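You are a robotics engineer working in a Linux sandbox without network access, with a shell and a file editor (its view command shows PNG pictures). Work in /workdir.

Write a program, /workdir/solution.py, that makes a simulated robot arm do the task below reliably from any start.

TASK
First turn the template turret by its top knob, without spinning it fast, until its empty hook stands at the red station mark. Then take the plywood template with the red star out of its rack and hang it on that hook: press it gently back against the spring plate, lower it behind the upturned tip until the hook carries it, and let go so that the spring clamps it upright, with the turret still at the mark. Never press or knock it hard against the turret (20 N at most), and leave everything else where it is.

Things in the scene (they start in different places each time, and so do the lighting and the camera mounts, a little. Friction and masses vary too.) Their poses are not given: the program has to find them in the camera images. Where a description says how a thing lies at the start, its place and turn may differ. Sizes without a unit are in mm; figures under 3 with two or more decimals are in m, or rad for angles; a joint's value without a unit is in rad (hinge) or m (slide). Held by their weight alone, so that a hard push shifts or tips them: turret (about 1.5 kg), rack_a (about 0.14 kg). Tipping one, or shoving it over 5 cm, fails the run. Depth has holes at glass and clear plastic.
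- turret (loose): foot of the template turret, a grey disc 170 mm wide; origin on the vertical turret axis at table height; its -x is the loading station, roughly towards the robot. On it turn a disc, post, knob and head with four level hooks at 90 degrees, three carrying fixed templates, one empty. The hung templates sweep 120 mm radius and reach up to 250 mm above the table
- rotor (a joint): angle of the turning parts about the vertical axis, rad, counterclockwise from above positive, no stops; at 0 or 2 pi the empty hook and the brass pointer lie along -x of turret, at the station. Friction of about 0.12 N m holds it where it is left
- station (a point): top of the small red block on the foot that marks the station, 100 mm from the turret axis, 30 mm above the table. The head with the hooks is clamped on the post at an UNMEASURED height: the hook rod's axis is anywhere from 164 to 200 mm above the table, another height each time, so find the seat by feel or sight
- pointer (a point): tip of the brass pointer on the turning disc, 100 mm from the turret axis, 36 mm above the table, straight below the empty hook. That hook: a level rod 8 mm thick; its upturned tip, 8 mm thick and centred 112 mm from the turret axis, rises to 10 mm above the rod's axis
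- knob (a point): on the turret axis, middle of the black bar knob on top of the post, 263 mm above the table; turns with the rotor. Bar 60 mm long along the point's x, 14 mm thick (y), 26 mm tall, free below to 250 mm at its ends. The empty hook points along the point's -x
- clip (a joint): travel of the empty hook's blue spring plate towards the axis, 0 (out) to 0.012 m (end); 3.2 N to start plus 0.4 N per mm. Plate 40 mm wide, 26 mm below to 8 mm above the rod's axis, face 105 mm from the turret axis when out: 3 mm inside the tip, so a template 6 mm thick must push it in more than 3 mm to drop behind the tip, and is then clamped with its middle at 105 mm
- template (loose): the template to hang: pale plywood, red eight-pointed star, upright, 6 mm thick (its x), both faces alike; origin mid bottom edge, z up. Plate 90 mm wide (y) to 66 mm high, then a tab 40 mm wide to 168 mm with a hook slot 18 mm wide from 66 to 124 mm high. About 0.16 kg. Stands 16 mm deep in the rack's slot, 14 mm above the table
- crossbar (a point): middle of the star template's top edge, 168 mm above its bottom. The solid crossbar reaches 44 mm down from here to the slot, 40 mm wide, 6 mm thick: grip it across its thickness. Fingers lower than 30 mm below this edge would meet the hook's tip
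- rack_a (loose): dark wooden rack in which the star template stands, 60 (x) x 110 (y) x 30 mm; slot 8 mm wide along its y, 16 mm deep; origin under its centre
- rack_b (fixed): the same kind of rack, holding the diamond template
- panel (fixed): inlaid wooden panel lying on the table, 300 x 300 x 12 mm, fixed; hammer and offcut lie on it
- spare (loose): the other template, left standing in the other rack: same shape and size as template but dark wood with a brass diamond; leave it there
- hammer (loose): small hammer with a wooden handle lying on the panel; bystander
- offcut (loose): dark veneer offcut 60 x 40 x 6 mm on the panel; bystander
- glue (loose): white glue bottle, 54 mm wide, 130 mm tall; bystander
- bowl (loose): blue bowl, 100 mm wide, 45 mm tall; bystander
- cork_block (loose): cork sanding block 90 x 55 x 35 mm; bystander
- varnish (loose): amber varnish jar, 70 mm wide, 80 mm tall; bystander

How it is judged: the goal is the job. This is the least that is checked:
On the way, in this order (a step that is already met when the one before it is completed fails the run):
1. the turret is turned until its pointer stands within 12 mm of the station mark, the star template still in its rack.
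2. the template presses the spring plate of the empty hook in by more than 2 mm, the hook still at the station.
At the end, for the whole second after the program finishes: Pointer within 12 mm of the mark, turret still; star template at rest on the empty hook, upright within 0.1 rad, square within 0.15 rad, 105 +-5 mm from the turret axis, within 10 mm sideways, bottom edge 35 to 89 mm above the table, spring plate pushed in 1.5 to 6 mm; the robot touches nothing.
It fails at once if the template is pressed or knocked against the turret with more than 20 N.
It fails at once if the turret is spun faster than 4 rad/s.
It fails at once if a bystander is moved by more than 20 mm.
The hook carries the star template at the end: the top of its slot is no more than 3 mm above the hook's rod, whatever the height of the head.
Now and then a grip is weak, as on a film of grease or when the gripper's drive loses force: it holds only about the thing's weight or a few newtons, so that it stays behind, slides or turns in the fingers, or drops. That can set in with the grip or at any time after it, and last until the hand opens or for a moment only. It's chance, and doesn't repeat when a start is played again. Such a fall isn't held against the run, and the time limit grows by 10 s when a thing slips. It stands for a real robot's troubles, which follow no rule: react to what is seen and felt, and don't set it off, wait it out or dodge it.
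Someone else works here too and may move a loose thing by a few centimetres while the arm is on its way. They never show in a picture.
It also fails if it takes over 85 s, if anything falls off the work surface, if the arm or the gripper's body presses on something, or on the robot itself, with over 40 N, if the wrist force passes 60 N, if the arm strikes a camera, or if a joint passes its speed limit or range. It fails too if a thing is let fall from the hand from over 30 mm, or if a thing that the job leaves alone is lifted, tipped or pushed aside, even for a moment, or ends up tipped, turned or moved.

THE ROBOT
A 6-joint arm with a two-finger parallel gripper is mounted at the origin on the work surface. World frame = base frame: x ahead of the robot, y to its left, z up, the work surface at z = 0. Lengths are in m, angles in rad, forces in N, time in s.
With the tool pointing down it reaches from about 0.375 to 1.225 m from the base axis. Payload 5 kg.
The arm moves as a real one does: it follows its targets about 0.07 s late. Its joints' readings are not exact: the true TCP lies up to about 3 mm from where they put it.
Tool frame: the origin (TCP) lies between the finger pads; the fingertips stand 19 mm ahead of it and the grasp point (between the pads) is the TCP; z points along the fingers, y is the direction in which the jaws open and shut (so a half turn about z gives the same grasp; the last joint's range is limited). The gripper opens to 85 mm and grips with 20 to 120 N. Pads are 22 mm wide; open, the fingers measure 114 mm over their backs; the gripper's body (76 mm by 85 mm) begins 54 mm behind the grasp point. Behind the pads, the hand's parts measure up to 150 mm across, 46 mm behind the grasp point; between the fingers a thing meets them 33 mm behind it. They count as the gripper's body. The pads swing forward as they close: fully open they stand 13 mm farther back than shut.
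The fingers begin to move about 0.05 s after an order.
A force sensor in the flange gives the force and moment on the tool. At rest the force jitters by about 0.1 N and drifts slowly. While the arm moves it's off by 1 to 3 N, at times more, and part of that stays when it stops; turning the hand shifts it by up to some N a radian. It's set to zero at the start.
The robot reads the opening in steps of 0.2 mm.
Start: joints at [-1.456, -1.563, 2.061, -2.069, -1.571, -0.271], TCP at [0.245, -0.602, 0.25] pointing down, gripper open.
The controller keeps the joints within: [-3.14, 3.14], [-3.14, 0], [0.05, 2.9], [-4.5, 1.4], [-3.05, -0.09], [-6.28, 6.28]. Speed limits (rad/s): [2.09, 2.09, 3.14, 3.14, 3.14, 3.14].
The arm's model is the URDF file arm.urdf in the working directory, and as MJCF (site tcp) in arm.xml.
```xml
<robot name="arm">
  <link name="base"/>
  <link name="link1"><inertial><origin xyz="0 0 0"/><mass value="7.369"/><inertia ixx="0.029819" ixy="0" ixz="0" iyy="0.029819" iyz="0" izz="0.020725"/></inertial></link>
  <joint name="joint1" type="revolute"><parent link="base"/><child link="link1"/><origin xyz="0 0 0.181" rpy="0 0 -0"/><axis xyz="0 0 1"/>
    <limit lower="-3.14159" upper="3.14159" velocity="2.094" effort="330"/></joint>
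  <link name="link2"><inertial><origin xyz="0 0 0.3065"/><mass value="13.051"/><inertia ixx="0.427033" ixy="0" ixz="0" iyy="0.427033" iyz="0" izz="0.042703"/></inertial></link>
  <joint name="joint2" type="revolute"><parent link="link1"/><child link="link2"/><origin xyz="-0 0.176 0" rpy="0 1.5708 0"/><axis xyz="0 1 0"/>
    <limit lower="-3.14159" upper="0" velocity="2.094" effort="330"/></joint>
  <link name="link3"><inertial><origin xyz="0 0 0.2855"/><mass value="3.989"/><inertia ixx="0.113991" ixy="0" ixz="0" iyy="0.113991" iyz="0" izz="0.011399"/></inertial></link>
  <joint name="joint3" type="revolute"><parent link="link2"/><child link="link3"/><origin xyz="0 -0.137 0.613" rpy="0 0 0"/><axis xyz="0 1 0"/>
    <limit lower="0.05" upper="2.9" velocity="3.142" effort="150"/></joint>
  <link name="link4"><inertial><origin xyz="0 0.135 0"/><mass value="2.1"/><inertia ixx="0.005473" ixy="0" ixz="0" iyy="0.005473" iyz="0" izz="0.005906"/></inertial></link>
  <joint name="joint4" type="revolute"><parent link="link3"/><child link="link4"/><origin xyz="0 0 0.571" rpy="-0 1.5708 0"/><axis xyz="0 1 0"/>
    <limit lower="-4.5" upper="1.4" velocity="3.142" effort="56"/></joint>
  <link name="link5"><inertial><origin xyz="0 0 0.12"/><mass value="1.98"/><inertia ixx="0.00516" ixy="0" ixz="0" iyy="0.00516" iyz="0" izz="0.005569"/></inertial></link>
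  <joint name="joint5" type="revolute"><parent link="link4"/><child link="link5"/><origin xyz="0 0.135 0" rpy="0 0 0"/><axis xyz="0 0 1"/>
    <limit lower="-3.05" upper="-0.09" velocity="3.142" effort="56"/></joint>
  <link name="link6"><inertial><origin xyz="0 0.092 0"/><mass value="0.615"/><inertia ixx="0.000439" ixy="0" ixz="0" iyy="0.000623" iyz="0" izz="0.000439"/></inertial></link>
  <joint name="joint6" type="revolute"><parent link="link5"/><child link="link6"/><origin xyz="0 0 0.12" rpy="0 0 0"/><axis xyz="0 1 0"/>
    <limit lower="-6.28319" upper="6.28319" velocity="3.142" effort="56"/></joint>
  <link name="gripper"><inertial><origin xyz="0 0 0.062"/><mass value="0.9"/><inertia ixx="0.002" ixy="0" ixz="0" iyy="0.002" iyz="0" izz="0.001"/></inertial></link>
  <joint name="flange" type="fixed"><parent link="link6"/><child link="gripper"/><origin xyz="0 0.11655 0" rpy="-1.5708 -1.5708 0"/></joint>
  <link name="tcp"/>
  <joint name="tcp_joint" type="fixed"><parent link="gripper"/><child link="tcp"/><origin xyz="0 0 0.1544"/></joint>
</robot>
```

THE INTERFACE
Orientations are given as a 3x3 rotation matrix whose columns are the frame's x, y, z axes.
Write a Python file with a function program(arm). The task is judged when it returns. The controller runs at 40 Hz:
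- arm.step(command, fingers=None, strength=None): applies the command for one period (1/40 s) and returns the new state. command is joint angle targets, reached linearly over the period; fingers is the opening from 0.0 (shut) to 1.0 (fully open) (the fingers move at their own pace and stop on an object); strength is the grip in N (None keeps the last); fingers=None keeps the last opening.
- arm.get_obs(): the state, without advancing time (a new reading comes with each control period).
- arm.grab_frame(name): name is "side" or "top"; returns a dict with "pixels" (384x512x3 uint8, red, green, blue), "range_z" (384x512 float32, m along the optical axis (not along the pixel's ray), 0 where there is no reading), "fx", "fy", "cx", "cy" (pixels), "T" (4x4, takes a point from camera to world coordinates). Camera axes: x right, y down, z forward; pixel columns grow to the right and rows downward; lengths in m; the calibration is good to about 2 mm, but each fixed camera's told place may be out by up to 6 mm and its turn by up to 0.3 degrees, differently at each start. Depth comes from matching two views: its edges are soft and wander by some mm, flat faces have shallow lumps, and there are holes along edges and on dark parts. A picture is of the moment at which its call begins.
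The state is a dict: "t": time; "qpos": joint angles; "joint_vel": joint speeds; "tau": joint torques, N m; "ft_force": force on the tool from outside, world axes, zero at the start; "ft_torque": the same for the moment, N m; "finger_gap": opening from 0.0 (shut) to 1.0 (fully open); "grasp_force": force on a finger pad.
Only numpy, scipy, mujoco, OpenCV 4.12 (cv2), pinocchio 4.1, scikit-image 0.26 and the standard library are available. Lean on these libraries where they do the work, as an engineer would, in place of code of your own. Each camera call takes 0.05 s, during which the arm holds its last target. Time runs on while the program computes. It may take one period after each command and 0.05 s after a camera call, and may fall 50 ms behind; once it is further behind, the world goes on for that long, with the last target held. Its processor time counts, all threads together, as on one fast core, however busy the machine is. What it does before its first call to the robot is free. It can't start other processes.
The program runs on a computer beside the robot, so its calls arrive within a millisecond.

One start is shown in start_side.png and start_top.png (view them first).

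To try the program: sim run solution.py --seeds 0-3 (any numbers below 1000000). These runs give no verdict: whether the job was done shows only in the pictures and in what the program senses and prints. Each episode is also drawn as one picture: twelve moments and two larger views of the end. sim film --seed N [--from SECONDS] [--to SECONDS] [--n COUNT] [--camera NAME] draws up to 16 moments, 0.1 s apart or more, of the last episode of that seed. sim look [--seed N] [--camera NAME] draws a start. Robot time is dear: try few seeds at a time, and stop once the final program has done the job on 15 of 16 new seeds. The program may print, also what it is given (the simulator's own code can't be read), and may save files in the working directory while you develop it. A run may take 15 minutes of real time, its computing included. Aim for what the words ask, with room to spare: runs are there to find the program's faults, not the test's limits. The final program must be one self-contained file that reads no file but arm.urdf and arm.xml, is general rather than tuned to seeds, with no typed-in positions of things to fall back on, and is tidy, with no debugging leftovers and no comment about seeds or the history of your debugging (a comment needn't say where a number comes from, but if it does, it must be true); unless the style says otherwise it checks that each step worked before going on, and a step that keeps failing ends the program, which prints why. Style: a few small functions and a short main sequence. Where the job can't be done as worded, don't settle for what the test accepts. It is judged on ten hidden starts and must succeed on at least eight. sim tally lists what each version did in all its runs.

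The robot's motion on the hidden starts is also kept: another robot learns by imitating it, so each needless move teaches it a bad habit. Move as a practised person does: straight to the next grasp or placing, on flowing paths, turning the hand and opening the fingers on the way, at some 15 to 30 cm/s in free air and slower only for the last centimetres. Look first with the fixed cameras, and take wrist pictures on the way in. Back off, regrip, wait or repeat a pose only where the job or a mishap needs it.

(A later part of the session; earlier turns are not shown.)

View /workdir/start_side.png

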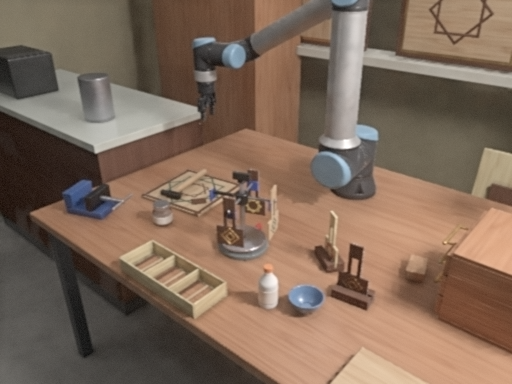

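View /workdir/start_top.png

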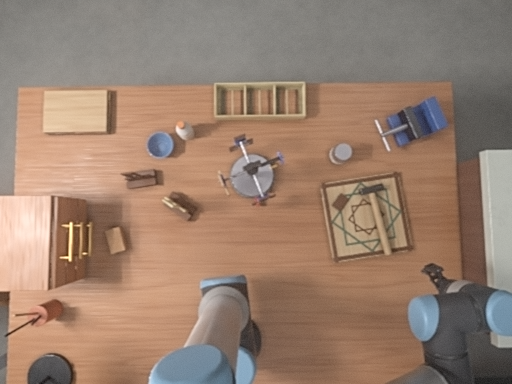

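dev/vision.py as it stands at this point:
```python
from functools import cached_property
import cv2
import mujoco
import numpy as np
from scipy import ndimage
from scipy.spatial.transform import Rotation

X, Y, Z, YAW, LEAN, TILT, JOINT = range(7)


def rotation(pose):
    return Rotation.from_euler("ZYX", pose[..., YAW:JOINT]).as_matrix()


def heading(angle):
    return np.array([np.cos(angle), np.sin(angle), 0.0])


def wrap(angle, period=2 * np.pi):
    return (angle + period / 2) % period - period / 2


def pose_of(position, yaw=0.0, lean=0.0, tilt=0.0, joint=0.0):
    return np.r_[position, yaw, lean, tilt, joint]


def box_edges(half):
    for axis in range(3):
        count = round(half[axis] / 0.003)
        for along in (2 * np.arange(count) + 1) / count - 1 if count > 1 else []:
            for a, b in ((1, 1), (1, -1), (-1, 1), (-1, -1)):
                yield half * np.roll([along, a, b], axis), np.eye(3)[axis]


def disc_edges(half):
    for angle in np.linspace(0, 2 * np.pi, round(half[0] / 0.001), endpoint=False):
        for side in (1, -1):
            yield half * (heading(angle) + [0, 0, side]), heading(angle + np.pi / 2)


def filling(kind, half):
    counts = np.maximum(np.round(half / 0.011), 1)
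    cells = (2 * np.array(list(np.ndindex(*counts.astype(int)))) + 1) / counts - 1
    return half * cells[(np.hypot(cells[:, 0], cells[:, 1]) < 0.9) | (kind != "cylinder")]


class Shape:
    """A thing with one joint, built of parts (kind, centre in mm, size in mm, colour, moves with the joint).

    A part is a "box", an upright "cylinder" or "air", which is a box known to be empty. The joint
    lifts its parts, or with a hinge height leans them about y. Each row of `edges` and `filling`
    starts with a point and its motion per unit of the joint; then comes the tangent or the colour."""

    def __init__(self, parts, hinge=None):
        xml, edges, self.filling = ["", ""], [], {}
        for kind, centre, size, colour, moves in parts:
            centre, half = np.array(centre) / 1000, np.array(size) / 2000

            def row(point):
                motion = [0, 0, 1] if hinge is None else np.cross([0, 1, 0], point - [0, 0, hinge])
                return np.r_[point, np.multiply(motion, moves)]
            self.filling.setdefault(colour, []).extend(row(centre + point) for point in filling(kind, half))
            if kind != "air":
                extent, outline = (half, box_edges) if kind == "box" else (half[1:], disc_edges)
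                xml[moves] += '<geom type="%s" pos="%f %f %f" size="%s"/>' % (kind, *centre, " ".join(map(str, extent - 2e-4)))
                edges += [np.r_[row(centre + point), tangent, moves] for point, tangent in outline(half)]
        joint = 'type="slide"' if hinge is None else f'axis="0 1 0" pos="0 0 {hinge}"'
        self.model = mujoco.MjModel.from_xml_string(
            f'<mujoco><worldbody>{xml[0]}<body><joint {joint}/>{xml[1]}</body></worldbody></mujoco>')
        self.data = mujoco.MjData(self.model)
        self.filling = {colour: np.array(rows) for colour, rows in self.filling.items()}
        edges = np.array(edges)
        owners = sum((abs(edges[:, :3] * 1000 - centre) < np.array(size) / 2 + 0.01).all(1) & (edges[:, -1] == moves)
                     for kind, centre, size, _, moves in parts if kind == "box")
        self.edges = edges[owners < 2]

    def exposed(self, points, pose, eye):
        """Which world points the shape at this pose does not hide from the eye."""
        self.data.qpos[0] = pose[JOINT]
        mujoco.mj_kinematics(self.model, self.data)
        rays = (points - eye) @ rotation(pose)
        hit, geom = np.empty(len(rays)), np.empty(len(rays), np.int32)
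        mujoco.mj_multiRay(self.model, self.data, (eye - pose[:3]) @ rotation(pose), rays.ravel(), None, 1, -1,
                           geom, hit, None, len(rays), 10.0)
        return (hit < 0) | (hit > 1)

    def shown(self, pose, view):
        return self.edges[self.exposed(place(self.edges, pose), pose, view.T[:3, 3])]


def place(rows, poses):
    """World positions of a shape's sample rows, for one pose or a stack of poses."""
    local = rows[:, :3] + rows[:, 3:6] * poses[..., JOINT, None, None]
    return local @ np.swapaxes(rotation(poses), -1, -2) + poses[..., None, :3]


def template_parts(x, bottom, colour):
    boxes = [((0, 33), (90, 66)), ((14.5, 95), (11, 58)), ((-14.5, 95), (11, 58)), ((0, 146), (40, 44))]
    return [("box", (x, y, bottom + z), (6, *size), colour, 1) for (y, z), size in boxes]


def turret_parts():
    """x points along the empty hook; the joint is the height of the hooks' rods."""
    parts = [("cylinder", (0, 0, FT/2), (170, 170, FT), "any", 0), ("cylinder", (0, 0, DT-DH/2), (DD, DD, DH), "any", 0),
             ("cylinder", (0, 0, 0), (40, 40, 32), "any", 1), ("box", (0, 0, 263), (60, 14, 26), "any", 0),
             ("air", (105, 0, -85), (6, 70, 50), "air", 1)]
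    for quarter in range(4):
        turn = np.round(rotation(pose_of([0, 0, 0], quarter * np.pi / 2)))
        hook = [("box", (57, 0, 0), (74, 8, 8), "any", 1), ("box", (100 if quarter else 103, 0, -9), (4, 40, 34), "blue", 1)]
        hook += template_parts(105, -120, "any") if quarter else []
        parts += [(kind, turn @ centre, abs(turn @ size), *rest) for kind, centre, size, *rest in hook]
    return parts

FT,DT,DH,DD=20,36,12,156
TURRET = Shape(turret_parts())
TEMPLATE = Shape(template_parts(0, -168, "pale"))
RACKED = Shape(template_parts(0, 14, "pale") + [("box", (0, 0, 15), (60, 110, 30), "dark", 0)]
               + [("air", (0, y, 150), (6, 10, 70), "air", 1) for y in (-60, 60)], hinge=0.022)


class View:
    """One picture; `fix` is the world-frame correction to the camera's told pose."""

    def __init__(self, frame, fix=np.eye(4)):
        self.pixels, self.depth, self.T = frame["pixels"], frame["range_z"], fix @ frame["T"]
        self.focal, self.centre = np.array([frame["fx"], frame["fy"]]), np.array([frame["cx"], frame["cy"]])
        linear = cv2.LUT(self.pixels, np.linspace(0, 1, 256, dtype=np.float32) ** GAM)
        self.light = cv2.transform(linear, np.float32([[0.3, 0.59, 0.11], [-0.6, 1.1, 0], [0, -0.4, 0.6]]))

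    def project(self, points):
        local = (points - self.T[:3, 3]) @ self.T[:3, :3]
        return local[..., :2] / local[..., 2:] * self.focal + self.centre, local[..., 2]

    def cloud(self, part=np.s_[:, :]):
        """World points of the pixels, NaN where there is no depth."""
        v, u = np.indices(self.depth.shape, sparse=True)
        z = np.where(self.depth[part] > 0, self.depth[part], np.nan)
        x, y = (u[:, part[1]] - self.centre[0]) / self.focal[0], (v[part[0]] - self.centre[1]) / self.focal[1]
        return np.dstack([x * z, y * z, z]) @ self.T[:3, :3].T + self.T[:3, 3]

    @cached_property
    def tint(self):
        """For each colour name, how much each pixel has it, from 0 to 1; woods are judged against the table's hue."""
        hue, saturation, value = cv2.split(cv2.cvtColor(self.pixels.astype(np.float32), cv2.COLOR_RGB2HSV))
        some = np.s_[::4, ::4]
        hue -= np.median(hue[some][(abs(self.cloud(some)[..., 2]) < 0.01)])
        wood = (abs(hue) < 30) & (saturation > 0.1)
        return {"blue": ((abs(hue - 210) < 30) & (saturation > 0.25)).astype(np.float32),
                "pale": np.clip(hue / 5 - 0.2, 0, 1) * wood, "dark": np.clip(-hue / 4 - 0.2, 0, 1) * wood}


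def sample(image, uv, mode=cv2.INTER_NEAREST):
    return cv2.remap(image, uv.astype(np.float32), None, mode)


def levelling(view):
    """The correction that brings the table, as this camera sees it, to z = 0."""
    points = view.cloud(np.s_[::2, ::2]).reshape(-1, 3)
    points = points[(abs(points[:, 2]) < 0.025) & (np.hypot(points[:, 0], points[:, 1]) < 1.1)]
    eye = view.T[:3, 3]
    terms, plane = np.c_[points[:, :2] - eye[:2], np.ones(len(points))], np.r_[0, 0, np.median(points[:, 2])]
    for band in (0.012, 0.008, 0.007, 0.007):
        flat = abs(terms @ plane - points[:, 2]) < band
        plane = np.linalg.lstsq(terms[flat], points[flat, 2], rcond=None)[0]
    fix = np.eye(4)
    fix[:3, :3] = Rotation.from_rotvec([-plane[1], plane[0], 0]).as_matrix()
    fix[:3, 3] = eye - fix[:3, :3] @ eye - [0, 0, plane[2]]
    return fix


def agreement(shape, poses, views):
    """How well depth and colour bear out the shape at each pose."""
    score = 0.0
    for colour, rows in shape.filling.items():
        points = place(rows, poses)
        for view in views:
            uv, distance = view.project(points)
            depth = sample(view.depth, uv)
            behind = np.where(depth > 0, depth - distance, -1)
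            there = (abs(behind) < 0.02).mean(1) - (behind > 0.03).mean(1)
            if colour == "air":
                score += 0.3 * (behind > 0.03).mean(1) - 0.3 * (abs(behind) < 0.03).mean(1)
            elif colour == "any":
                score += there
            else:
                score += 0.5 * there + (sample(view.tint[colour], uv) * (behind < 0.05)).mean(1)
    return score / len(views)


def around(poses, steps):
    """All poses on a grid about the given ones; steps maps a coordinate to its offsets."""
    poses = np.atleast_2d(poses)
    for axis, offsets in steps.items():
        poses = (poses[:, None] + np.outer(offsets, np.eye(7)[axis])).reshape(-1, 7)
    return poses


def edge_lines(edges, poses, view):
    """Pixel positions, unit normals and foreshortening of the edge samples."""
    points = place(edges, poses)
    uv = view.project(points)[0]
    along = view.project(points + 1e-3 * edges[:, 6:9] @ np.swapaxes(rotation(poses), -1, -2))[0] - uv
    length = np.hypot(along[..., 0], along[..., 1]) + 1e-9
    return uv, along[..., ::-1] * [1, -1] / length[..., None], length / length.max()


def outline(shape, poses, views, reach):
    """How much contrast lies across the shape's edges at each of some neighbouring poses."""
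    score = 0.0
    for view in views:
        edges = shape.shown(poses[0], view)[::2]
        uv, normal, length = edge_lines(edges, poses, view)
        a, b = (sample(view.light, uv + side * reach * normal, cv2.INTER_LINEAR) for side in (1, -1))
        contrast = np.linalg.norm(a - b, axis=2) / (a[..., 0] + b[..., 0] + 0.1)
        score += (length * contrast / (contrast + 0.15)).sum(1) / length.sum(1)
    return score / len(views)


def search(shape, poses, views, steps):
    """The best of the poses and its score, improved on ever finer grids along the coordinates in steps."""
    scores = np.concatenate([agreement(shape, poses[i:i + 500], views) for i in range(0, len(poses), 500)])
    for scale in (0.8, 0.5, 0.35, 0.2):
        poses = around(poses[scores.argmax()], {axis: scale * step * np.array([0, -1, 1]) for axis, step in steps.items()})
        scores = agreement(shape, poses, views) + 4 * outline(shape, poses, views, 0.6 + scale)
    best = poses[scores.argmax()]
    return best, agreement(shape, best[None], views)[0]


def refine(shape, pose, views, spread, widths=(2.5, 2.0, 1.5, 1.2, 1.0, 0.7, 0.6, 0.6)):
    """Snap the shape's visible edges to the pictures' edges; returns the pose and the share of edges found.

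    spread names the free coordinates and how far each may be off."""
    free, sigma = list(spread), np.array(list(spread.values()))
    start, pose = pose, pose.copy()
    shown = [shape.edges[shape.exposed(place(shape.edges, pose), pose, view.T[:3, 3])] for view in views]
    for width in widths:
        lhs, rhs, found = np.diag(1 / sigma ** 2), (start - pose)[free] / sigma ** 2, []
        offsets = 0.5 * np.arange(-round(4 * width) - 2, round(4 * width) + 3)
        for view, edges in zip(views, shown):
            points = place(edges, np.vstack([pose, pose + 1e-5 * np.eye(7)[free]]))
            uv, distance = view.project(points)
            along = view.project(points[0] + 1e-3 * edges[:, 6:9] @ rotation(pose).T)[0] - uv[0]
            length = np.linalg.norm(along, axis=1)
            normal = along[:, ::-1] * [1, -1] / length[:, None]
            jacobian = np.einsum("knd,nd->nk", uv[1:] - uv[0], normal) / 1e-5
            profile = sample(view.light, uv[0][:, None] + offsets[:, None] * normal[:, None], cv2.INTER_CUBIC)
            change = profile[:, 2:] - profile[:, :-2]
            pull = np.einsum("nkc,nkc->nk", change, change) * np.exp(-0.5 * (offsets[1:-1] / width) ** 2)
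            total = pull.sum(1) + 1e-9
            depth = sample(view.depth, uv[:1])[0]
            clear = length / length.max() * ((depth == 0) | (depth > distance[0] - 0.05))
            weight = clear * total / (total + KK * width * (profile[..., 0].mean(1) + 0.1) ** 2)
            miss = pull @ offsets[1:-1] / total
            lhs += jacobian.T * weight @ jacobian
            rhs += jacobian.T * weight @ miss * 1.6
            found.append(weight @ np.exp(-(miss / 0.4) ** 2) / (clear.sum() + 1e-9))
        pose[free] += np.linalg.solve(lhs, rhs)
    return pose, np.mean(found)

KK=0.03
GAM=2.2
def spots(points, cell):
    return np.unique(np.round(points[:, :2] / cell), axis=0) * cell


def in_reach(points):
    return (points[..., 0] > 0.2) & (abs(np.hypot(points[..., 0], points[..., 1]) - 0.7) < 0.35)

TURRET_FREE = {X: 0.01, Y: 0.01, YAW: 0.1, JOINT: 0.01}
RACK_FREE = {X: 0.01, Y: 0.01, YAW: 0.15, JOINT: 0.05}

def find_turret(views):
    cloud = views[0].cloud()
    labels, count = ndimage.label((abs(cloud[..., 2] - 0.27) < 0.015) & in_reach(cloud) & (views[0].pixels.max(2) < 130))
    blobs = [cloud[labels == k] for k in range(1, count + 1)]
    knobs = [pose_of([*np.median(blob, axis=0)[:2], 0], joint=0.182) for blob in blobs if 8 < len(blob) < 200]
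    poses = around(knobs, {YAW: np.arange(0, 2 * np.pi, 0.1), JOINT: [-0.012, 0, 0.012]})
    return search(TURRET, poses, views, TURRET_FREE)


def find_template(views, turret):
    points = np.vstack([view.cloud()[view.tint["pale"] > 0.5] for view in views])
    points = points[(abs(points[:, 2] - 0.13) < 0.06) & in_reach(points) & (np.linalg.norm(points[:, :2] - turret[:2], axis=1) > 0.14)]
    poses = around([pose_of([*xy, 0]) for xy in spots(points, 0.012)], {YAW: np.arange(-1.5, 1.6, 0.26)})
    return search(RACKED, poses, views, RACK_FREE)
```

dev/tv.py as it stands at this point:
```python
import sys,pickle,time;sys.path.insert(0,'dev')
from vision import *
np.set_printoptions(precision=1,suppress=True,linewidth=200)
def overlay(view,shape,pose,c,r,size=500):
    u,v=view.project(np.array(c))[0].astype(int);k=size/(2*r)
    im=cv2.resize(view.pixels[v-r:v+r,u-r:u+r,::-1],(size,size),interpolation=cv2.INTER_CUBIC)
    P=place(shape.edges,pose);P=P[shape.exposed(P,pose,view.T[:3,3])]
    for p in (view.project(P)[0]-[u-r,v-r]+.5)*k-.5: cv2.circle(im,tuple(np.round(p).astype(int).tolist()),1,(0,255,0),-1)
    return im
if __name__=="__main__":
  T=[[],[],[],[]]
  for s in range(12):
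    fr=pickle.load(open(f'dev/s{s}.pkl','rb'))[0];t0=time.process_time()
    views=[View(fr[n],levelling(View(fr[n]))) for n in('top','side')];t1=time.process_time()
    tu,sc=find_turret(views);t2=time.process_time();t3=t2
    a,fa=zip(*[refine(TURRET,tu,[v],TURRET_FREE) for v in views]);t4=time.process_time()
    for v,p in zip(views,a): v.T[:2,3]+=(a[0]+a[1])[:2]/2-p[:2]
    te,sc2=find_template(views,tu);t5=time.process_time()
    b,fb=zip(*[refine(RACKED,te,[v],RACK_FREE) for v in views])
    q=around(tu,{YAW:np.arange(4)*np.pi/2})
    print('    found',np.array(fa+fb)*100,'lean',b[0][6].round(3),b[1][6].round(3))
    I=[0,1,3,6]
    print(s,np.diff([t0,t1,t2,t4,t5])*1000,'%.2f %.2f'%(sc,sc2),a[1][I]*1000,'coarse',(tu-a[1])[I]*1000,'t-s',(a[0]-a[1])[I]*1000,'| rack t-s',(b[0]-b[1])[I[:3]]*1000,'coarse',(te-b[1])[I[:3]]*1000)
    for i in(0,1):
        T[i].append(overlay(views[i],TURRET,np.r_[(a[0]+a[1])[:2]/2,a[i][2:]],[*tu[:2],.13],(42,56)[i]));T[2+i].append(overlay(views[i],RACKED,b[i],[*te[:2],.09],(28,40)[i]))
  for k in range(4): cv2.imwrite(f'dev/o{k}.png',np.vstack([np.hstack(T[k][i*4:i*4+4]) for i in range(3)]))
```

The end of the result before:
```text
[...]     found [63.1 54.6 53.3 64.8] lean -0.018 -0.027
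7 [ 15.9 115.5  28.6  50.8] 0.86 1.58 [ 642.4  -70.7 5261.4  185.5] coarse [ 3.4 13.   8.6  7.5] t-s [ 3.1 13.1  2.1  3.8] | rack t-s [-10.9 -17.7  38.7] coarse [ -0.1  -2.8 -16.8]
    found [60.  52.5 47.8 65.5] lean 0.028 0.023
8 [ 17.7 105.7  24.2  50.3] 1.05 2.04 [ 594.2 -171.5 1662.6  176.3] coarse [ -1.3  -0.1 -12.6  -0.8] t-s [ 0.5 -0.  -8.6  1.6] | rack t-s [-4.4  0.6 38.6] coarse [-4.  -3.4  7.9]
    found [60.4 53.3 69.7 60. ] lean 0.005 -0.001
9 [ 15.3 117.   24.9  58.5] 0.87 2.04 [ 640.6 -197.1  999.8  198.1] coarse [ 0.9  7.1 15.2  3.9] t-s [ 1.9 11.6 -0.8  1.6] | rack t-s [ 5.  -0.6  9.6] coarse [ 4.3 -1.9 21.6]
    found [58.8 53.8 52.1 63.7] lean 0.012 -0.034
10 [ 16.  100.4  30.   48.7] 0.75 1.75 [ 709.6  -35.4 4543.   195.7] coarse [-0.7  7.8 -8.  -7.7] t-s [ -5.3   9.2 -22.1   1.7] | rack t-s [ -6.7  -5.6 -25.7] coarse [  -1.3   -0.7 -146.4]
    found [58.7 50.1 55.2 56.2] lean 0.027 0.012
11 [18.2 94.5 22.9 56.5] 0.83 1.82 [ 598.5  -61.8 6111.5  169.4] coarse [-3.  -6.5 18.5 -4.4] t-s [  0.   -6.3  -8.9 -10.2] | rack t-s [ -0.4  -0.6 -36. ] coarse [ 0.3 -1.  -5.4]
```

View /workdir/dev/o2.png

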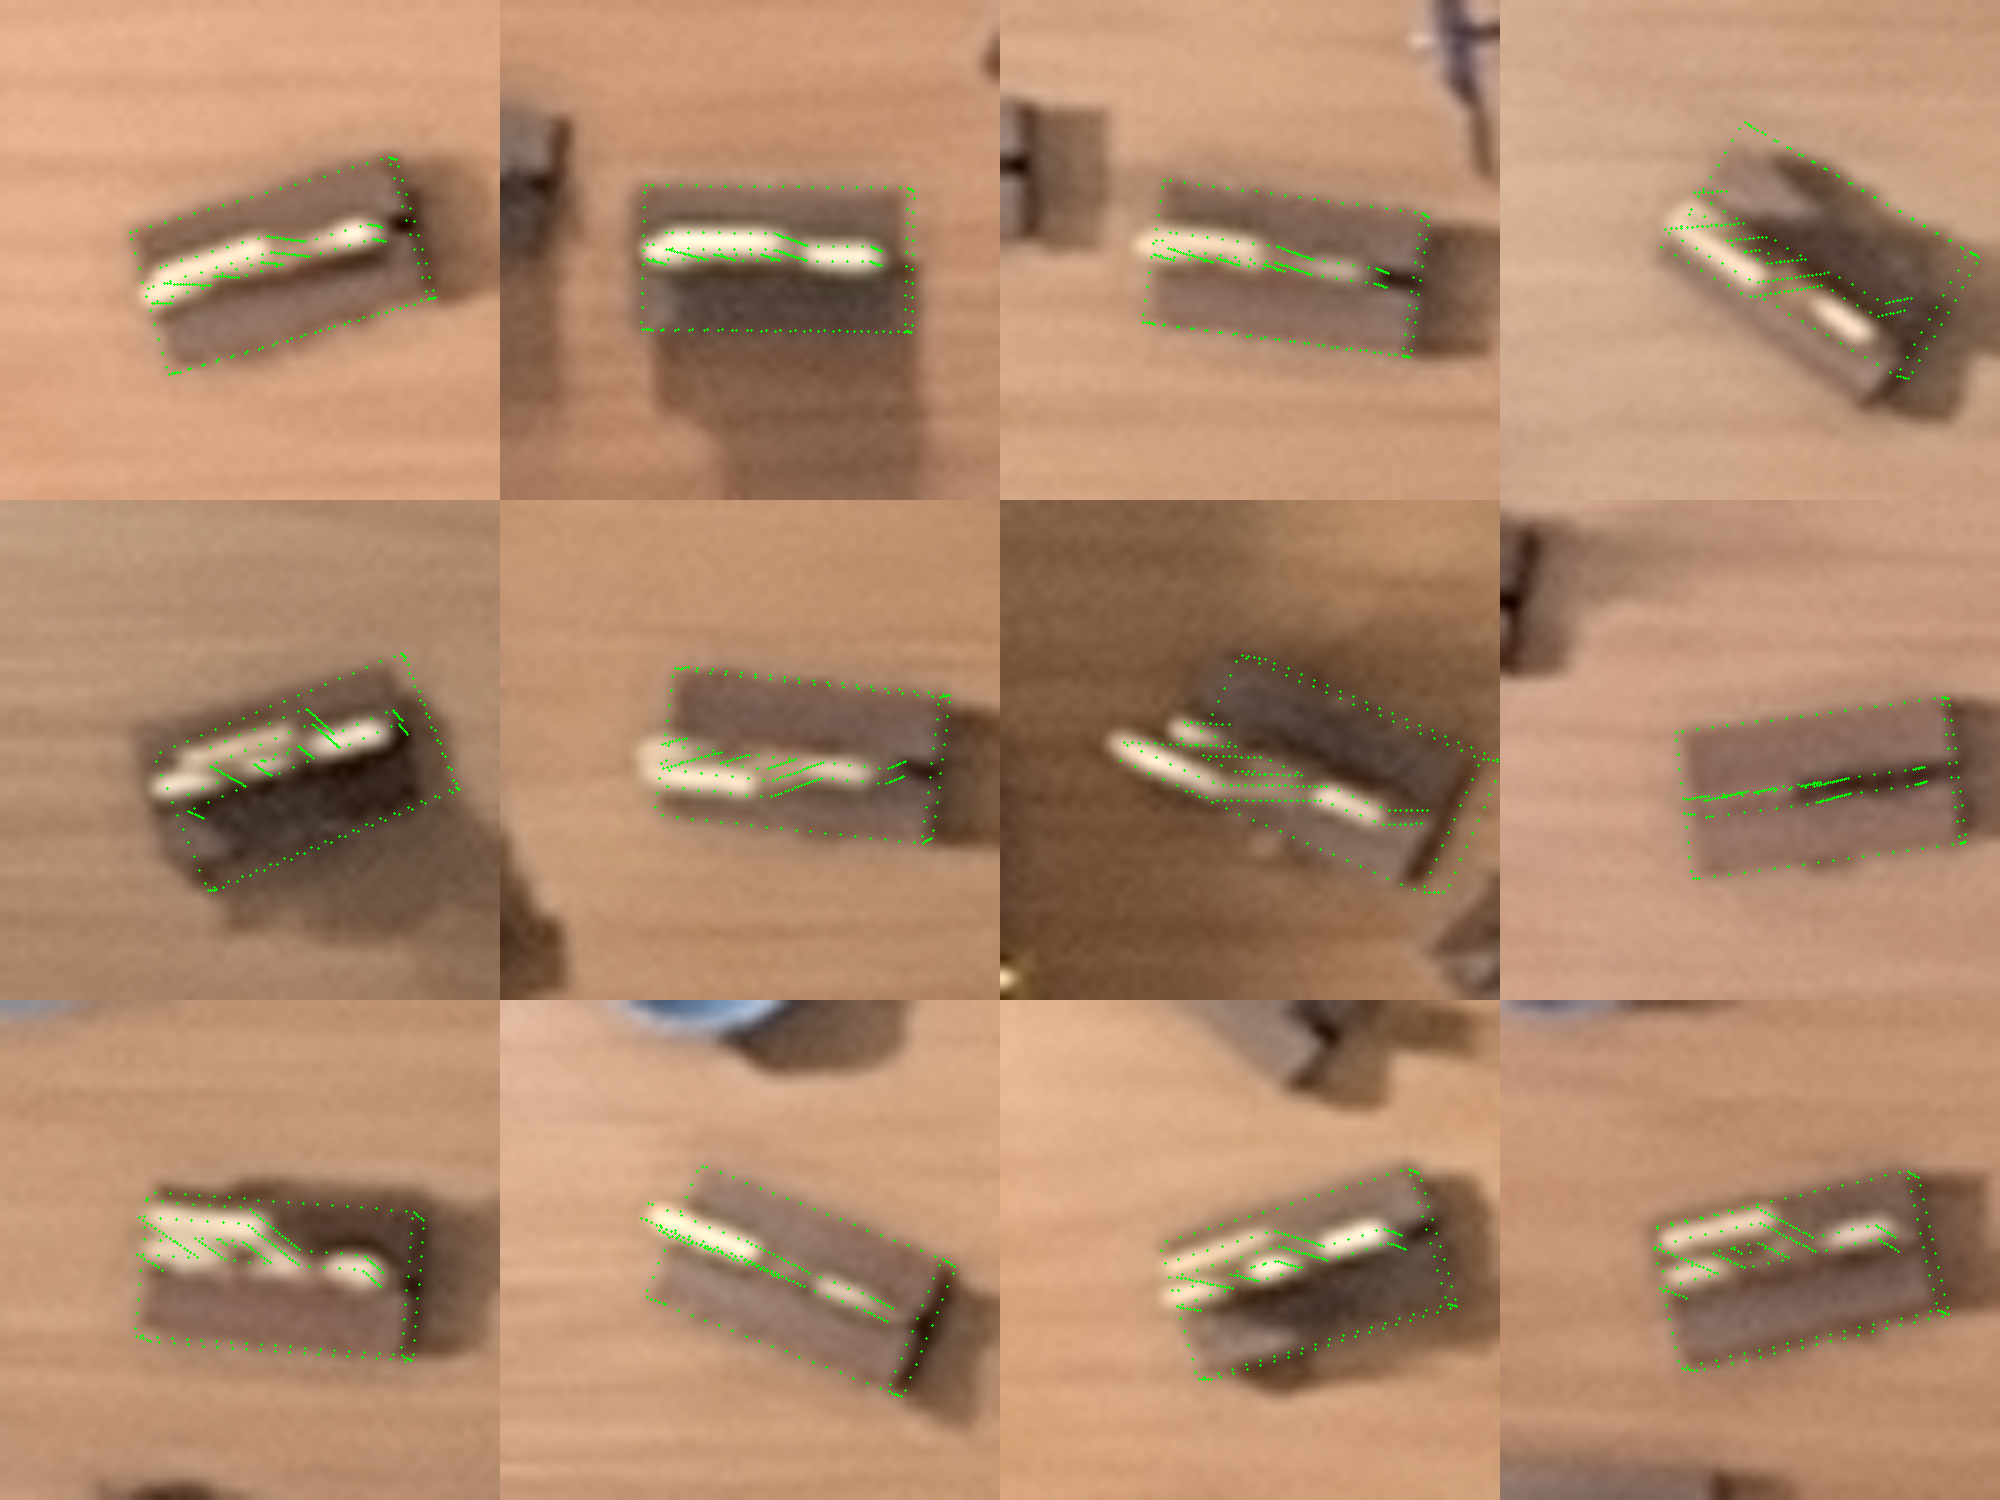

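```bash
cd /workdir; python - <<'E'
s=open('dev/vision.py').read()
s=s.replace('''"pale": np.clip(hue / 5 - 0.2, 0, 1) * wood, "dark": np.clip(-hue / 4 - 0.2, 0, 1) * wood}''','''"pale": np.clip(hue / 4, -1, 1) * wood, "dark": np.clip(-hue / 4, 0, 1) * wood}''')
s=s.replace("widths=(2.5, 2.0, 1.5, 1.2, 1.0, 0.7, 0.6, 0.6)","widths=(1.4, 1.2, 1.0, 0.8, 0.7, 0.6, 0.6, 0.6)")
s=s.replace('''for kind, centre, size, *rest in hook]''','''for kind, centre, size, *rest in hook]''')
open('dev/vision.py','w').write(s)
E
python dev/tv.py | grep -v found
cat > dev/dims.py <<'E'
import sys,pickle;sys.path.insert(0,'dev')
import vision
from vision import *
np.set_printoptions(precision=1,suppress=True,linewidth=200)
acc=[];acct=[]
NOD=Shape(turret_parts()[2:])
for s in range(12):
    frs=pickle.load(open(f'dev/s{s}.pkl','rb'));fr=frs[0]
    views=[View(fr[n],levelling(View(fr[n]))) for n in('top','side')]
    tu,_=find_turret(views)
    W=(2,1.5,1.2,1,1,.8,.8,.7,.6,.6,.6,.6,.6,.6)
    for v,A in zip(views,(acct,acc)):
        p=refine(TURRET,tu,[v],TURRET_FREE,W)[0];p2=refine(NOD,p,[v],TURRET_FREE,W)[0];print((p2-p)[[0,1,3,6]]*1000,end=' ')
        d=v.T[:3,3]-p[:3];d[2]=0;d/=np.linalg.norm(d)
        if A is acct: d=np.array([-1.,0,0])
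        e=np.cross([0,0,1],d)
        g=np.arange(-.15,.15,.0004);z0=.036
        P=p[:3]+[0,0,z0]+g[:,None,None]*d+g[None,:,None]*e
        A.append(sample(v.pixels,v.project(P)[0],cv2.INTER_CUBIC))
    print()
im=np.hstack([np.median(a,0) for a in(acct,acc)]).astype('u1')[...,::-1].copy()
for c in (375,1125):
  for r in(.078,.085):
    for a in np.arange(0,6.28,.1): cv2.circle(im,(int(c+r/.0004*np.cos(a)),int(375+r/.0004*np.sin(a))),1,(0,255,0),-1)
cv2.imwrite('dev/o.png',im)
E
python dev/dims.py
```

View /workdir/dev/o.png

```text
0 [ 15.1 101.2  22.3  70.1] 1.22 2.07 [ 640.3  -76.8 1413.9  167.2] coarse [5.9 4.4 6.1 2.8] t-s [ 6.7  5.5 -2.3 -1.3] | rack t-s [ -2.1   1.  -16. ] coarse [ -1.6   5.  -19.7]
1 [ 15.4 103.2  21.4  54.6] 0.86 2.06 [ 535.6  -88.6 5682.9  179.1] coarse [-3.8  1.2  2.1  0.9] t-s [ -2.9   1.6 -20.9  -5.1] | rack t-s [-2.5  0.  -9.4] coarse [-1.5  1.9 15. ]
2 [ 15.  101.7  19.2  71. ] 0.91 2.00 [608.9 -66.7 213.4 175.5] coarse [ -5.   -0.2 -28.4  -1.5] t-s [ -6.5   7.  -36.3  -0.6] | rack t-s [-0.3 -3.8 -0.5] coarse [-0.2 -1.6 12.6]
3 [16.2 97.9 20.7 52.9] 0.91 1.95 [ 557.8 -135.4 4590.9  177.4] coarse [5.8 2.3 9.1 2.6] t-s [  6.    0.8 -25.2   0.4] | rack t-s [-3.8 -5.1 19.2] coarse [-4.  -2.6  2.4]
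4 [ 12.7 111.5  20.4  48.7] 0.99 2.22 [ 683.5 -114.8 4263.1  181.8] coarse [ 2.5  3.5 -3.1 -1.8] t-s [  1.    6.9 -12.2  -6.4] | rack t-s [  4.4   1.7 -50.8] coarse [ 2.3  2.1 67. ]
5 [ 16.1 119.6  20.   52.7] 1.09 2.02 [603.6 -55.1 166.6 189.4] coarse [-1.2  3.6  3.4  1.6] t-s [-0.   3.9 -8.5  1.1] | rack t-s [-1.6 -4.5  8.4] coarse [-1.7 -0.8 47.5]
6 [ 16.2 101.1  24.   53.2] 1.17 1.88 [ 678.6 -142.4 1940.1  184.8] coarse [ 2.   1.4 -5.1  3.2] t-s [ 3.2  1.4 15.7  2.1] | rack t-s [ -5.3  -9.9 -12.8] coarse [-5.1 -5.6 -5.9]
7 [ 16.1 112.3  24.7  66.3] 0.86 1.77 [ 649.4  -64.3 5263.9  191. ] coarse [-3.5  6.5  6.1  2. ] t-s [-4.1  6.6  0.4 -1. ] | rack t-s [ -2.5 -10.6  15.1] coarse [ 0.2  0.2 10.8]
8 [ 15.  103.1  22.8  55.4] 1.05 2.06 [ 595.1 -170.6 1662.4  177. ] coarse [ -2.2  -1.1 -12.4  -1.5] t-s [-0.5 -0.8 -8.8  1. ] | rack t-s [-3.5  0.4 39.8] coarse [-3.3 -2.9  5.5]
9 [13.3 99.3 22.8 59.6] 0.87 1.97 [ 642.1 -194.6 1007.1  199.5] coarse [-0.6  4.6  7.9  2.5] t-s [ 0.3  9.2 -8.7  0.1] | rack t-s [6.3 1.5 6.1] coarse [ 4.5  1.3 24.7]
10 [14.  97.7 20.5 52.9] 0.75 2.01 [ 710.   -35.  4542.8  196. ] coarse [-1.1  7.4 -7.8 -8. ] t-s [ -6.    8.7 -21.7   2. ] | rack t-s [   2.2    1.1 -243.5] coarse [   2.5    1.6 -216.1]
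11 [ 14.3 101.8  20.5  72.1] 0.83 2.01 [ 597.6  -62.7 6111.6  168.7] coarse [-2.1 -5.6 18.4 -3.7] t-s [ 0.9 -5.3 -9.5 -9.2] | rack t-s [ -1.   -2.3 -33.4] coarse [ -0.5  -3.2 -41.9]
[-0.3 -0.9  1.8  1. ] [4.3 4.6 3.1 3.4] 
[-1.3 -0.5  3.   7.5] [2.6 2.1 0.2 1.6] 
[ 0.6 -0.6 -4.2 -2.8] [ 1.   0.7 -0.7  0.6] 
[-0.5 -0.3  0.7  0.7] [0.5 0.4 1.5 0.3] 
[-0.7 -0.4  1.3  2.3] [ 1.5  1.9 -1.5  1.4] 
[ 0.7 -0.5 -1.6 -4.1] [ 9.2  8.1 -5.8  6.3] 
[ 0.7 -0.9  3.7 -2.8] [1.5 1.8 0.4 1.2] 
[-0.3 -0.2  0.3  1. ] [13.1 12.1  4.1 10.4] 
[-0.2  0.2  0.1  1.7] [3.  3.3 0.8 2.2] 
[-0.1 -0.   0.7  0.2] [ 2.2  2.5 -0.   1.6] 
[-0.8 -0.4  0.3  3.8] [0.1 0.1 0.1 0.1] 
[-0.9 -0.9  4.9  5.5] [ 5.8  5.  -2.2  4.1]
```

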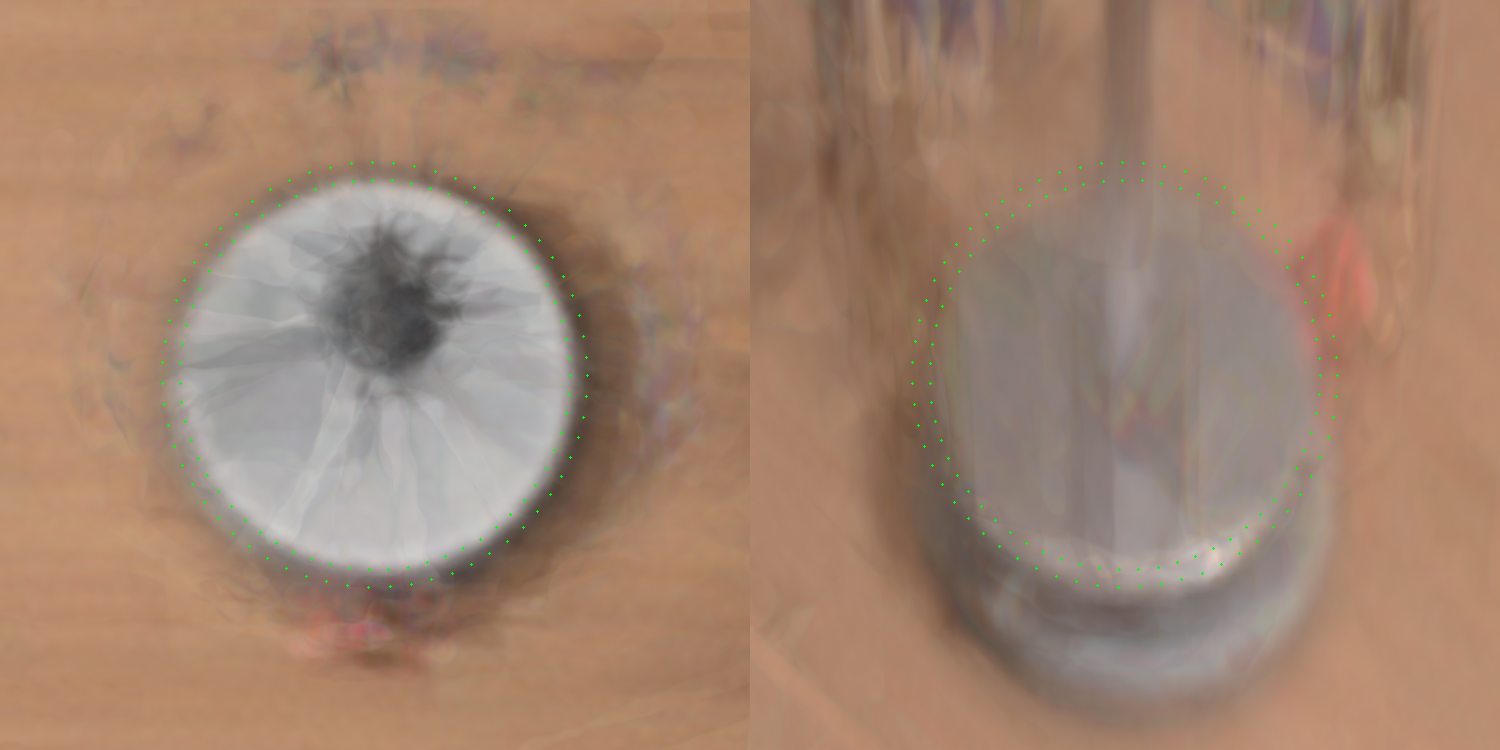

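```bash
cd /workdir; python - <<'E'
s=open('dev/vision.py').read()
a=s.index('def disc_edges'); b=s.index('def filling')
s=s[:a]+s[b:]
s=s.replace('''                extent, outline = (half, box_edges) if kind == "box" else (half[1:], disc_edges)
''','''                extent = half if kind == "box" else half[1:]
''').replace('''                edges += [np.r_[row(centre + point), tangent, moves] for point, tangent in outline(half)]''','''            if kind == "box":
                edges += [np.r_[row(centre + point), tangent, moves] for point, tangent in box_edges(half)]''')
s=s.replace('''("cylinder", (0, 0, FT/2), (170, 170, FT), "any", 0), ("cylinder", (0, 0, DT-DH/2), (DD, DD, DH), "any", 0),''','''("cylinder", (0, 0, 18), (158, 158, 36), "any", 0),''').replace("FT,DT,DH,DD=20,36,12,156\n","")
s+='''

def find_mark(top, turret):
    """Bearing of the red station mark from the turret axis, allowing for what the head hides of it."""
    angles, radii = np.arange(0, 2 * np.pi, 0.01), np.arange(0.080, 0.125, 0.002)
    points = turret[:3] + [0, 0, 0.03] + radii[:, None, None] * np.array([heading(a) for a in angles])
    red, green, _ = cv2.split(sample(top.pixels, top.project(points)[0], cv2.INTER_LINEAR).astype(np.float32))
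    redness = np.maximum(red - 1.03 * np.median((top.pixels[::4, ::4, 0] / (top.pixels[::4, ::4, 1] + 1.0))[abs(top.cloud(np.s_[::4, ::4])[..., 2]) < 0.01]) * green, 0)
    bare = TURRET.exposed(points.reshape(-1, 3), turret, top.T[:3, 3]).reshape(redness.shape) & (abs(radii - 0.1) < 0.015)[:, None]
    peak = ndimage.uniform_filter1d(redness.sum(0), 16, mode="wrap").argmax()
    window = np.arange(peak - 25, peak + 26) % len(angles)
    seen, fits = redness[:, window], []
    for shift in range(-10, 11):
        block = ndimage.gaussian_filter(1.0 * bare[:, window] * (abs(np.arange(-25, 26) - shift) <= 8), (2, 4))
        fits.append((block * seen).sum() / (np.linalg.norm(block) * np.linalg.norm(seen) + 1e-9))
    return angles[peak] + 0.01 * (np.argmax(fits) - 10), max(fits), np.argmax(fits)-10, seen.max(), redness
'''
open('dev/vision.py','w').write(s)
E
python dev/tv.py | grep -v found
cat > dev/tm.py <<'E'
import sys,pickle;sys.path.insert(0,'dev')
from tv import *
MARK=Shape([("box",(100,0,15),(28,16,30),"any",0),("box",(0,0,0),(1,1,1),"any",1)])
T=[[],[]]
for s in range(12):
    fr=pickle.load(open(f'dev/s{s}.pkl','rb'))[0]
    views=[View(fr[n],levelling(View(fr[n]))) for n in('top','side')]
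    tu,_=find_turret(views)
    ps=[refine(TURRET,tu,[v],TURRET_FREE)[0] for v in views];ps[0][JOINT]=ps[1][JOINT]
    t=time.time();a,*r,red=find_mark(views[0],ps[0]);print(s,a,r,time.time()-t,'turn',wrap(a-ps[0][YAW]))
    for i in(0,1):
        p=ps[i].copy();p[YAW]=a;T[i].append(overlay(views[i],MARK,p,p[:3]+.1*heading(a)+[0,0,.02],12,330))
cv2.imwrite('dev/o.png',np.vstack([np.hstack(T[k][i*6:i*6+6]) for i in range(2) for k in(0,1)]))
E
python dev/tm.py
```

View /workdir/dev/o.png

```text
0 [15.3 97.6 18.6 63.9] 1.20 1.92 [ 643.5  -73.2 1416.4  170.3] coarse [0.7 0.8 3.6 1.7] t-s [ 3.   1.  -3.2 -2. ] | rack t-s [  1.6   5.9 -21.3] coarse [ 3.1  1.5 20.1]
1 [16.6 99.2 16.8 53.4] 0.86 2.03 [ 538.3  -86.4 5682.9  181.3] coarse [-6.5 -3.1 -2.9 -0.8] t-s [ -7.2  -1.3 -18.9   1.7] | rack t-s [ 1.8  2.9 -8.3] coarse [  2.2   2.8 -22.9]
2 [15.5 86.9 15.1 70.2] 0.88 1.98 [610.7 -65.4 213.3 177.4] coarse [ -3.8  -0.  -13.3  -1.9] t-s [ -7.7   5.  -38.   -4.4] | rack t-s [ 1.  -1.9 -0.2] coarse [-0.1 -0.7 12.8]
3 [13.7 93.6 17.1 51.2] 0.88 2.00 [ 557.9 -135.  4589.4  178.1] coarse [ 5.7  1.9 10.6  1.9] t-s [  5.3   0.3 -23.2   1. ] | rack t-s [-3.3 -4.9 20.4] coarse [-1.7 -4.4 32.3]
4 [14.1 96.7 14.8 51.1] 0.98 2.26 [ 685.2 -112.7 4262.1  183.8] coarse [ 2.8  1.3 -2.1 -1.8] t-s [ -0.2   4.1 -12.8  -9.2] | rack t-s [  5.6   4.6 -50.1] coarse [  6.8   3.5 -26.7]
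5 [15.8 97.  15.4 58.8] 1.11 1.90 [610.8 -48.9 163.3 195.1] coarse [-6.3 -3.  21.7 -6.6] t-s [-6.3 -2.9 -7.1 -9.3] | rack t-s [4.5 2.1 8.8] coarse [  4.4   2.4 -11. ]
6 [15.6 91.8 15.5 57.8] 1.12 1.92 [ 680.  -140.7 1940.3  186.2] coarse [ 0.6  1.8 -5.3  0.3] t-s [ 2.5 -1.1 18.5 -1.6] | rack t-s [ -4.6  -7.4 -13.1] coarse [-2.9 -2.4  5.2]
7 [16.3 92.6 14.9 50.8] 0.85 1.73 [ 656.   -58.2 5266.3  196.6] coarse [-10.1   0.5   3.7  -3.6] t-s [-10.9   0.4  -1.8  -5.3] | rack t-s [  7.4  -4.6 -33.5] coarse [ 0.7  1.7 19.1]
8 [16.  89.2 17.1 54.5] 1.00 2.08 [ 598.5 -166.9 1662.6  180.3] coarse [ -3.6  -2.8 -12.6  -2.8] t-s [-4.2 -4.1 -9.2 -0.4] | rack t-s [ 1.   3.3 11.8] coarse [-2.4  1.6 50.3]
9 [16.1 88.3 18.2 63.4] 0.82 1.90 [ 644.3 -192.  1008.7  201.7] coarse [-2.8  2.  26.3  0.3] t-s [-2.1  6.7 -9.8 -0.8] | rack t-s [8.6 3.8 5.9] coarse [ 7.2  1.5 39.5]
10 [14.8 86.6 16.7 53.3] 0.64 1.93 [ 710.   -34.7 4541.2  196.7] coarse [  0.4   5.7 -21.2   3.8] t-s [  1.2   8.8 -11.7 -16. ] | rack t-s [-11.1  -6.1  -2.8] coarse [-12.6  -6.4 -65.4]
11 [11.8 84.9 16.4 62. ] 0.78 1.91 [ 603.7  -57.4 6110.   173.8] coarse [-7.7 -8.9  5.  -5.3] t-s [ -6.3 -11.3  -4.5  -6.5] | rack t-s [  5.9   4.1 -35.3] coarse [ 6.9  3.5 88.6]
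0 3.0100000000000002 [np.float64(0.877720016641101), np.int64(-1), np.float64(30.05523178807948)] 0.007489442825317383 turn 1.5968015297858678
1 3.37 [np.float64(0.9280778574731757), np.int64(-1), np.float64(55.28235294117644)] 0.008040189743041992 turn -2.293933390008415
2 2.94 [np.float64(0.9217001502547745), np.int64(2), np.float64(42.407272727272726)] 0.008754968643188477 turn 2.764686849954014
3 3.25 [np.float64(0.6208934514600628), np.int64(0), np.float64(10.434444444444466)] 0.007415056228637695 turn -1.3162037677122918
4 3.06 [np.float64(0.7979959500696353), np.int64(1), np.float64(40.73583333333333)] 0.007189750671386719 turn -1.1893158791011742
5 2.94 [np.float64(0.8442340710330102), np.int64(3), np.float64(36.84345864661654)] 0.0071408748626708984 turn 2.783741430391217
6 3.0700000000000003 [np.float64(0.9547369018577468), np.int64(0), np.float64(43.24812030075188)] 0.008183717727661133 turn 1.111211372951006
7 3.0300000000000002 [np.float64(0.9579547502931488), np.int64(0), np.float64(70.03468749999999)] 0.00734710693359375 turn -2.234520971504846
8 3.2600000000000002 [np.float64(0.6499627916287024), np.int64(-1), np.float64(23.273357664233572)] 0.00829935073852539 turn 1.606612528739059
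9 3.3000000000000003 [np.float64(0.9521840689506366), np.int64(-1), np.float64(47.744827586206895)] 0.008194208145141602 turn 2.3011142027997993
10 2.95 [np.float64(0.575932822824608), np.int64(-2), np.float64(30.614198473282443)] 0.007629871368408203 turn -1.5794957434073726
11 3.04 [np.float64(0.4710733621003239), np.int64(1), np.float64(13.121782178217813)] 0.008173942565917969 turn -3.065501430577429
```

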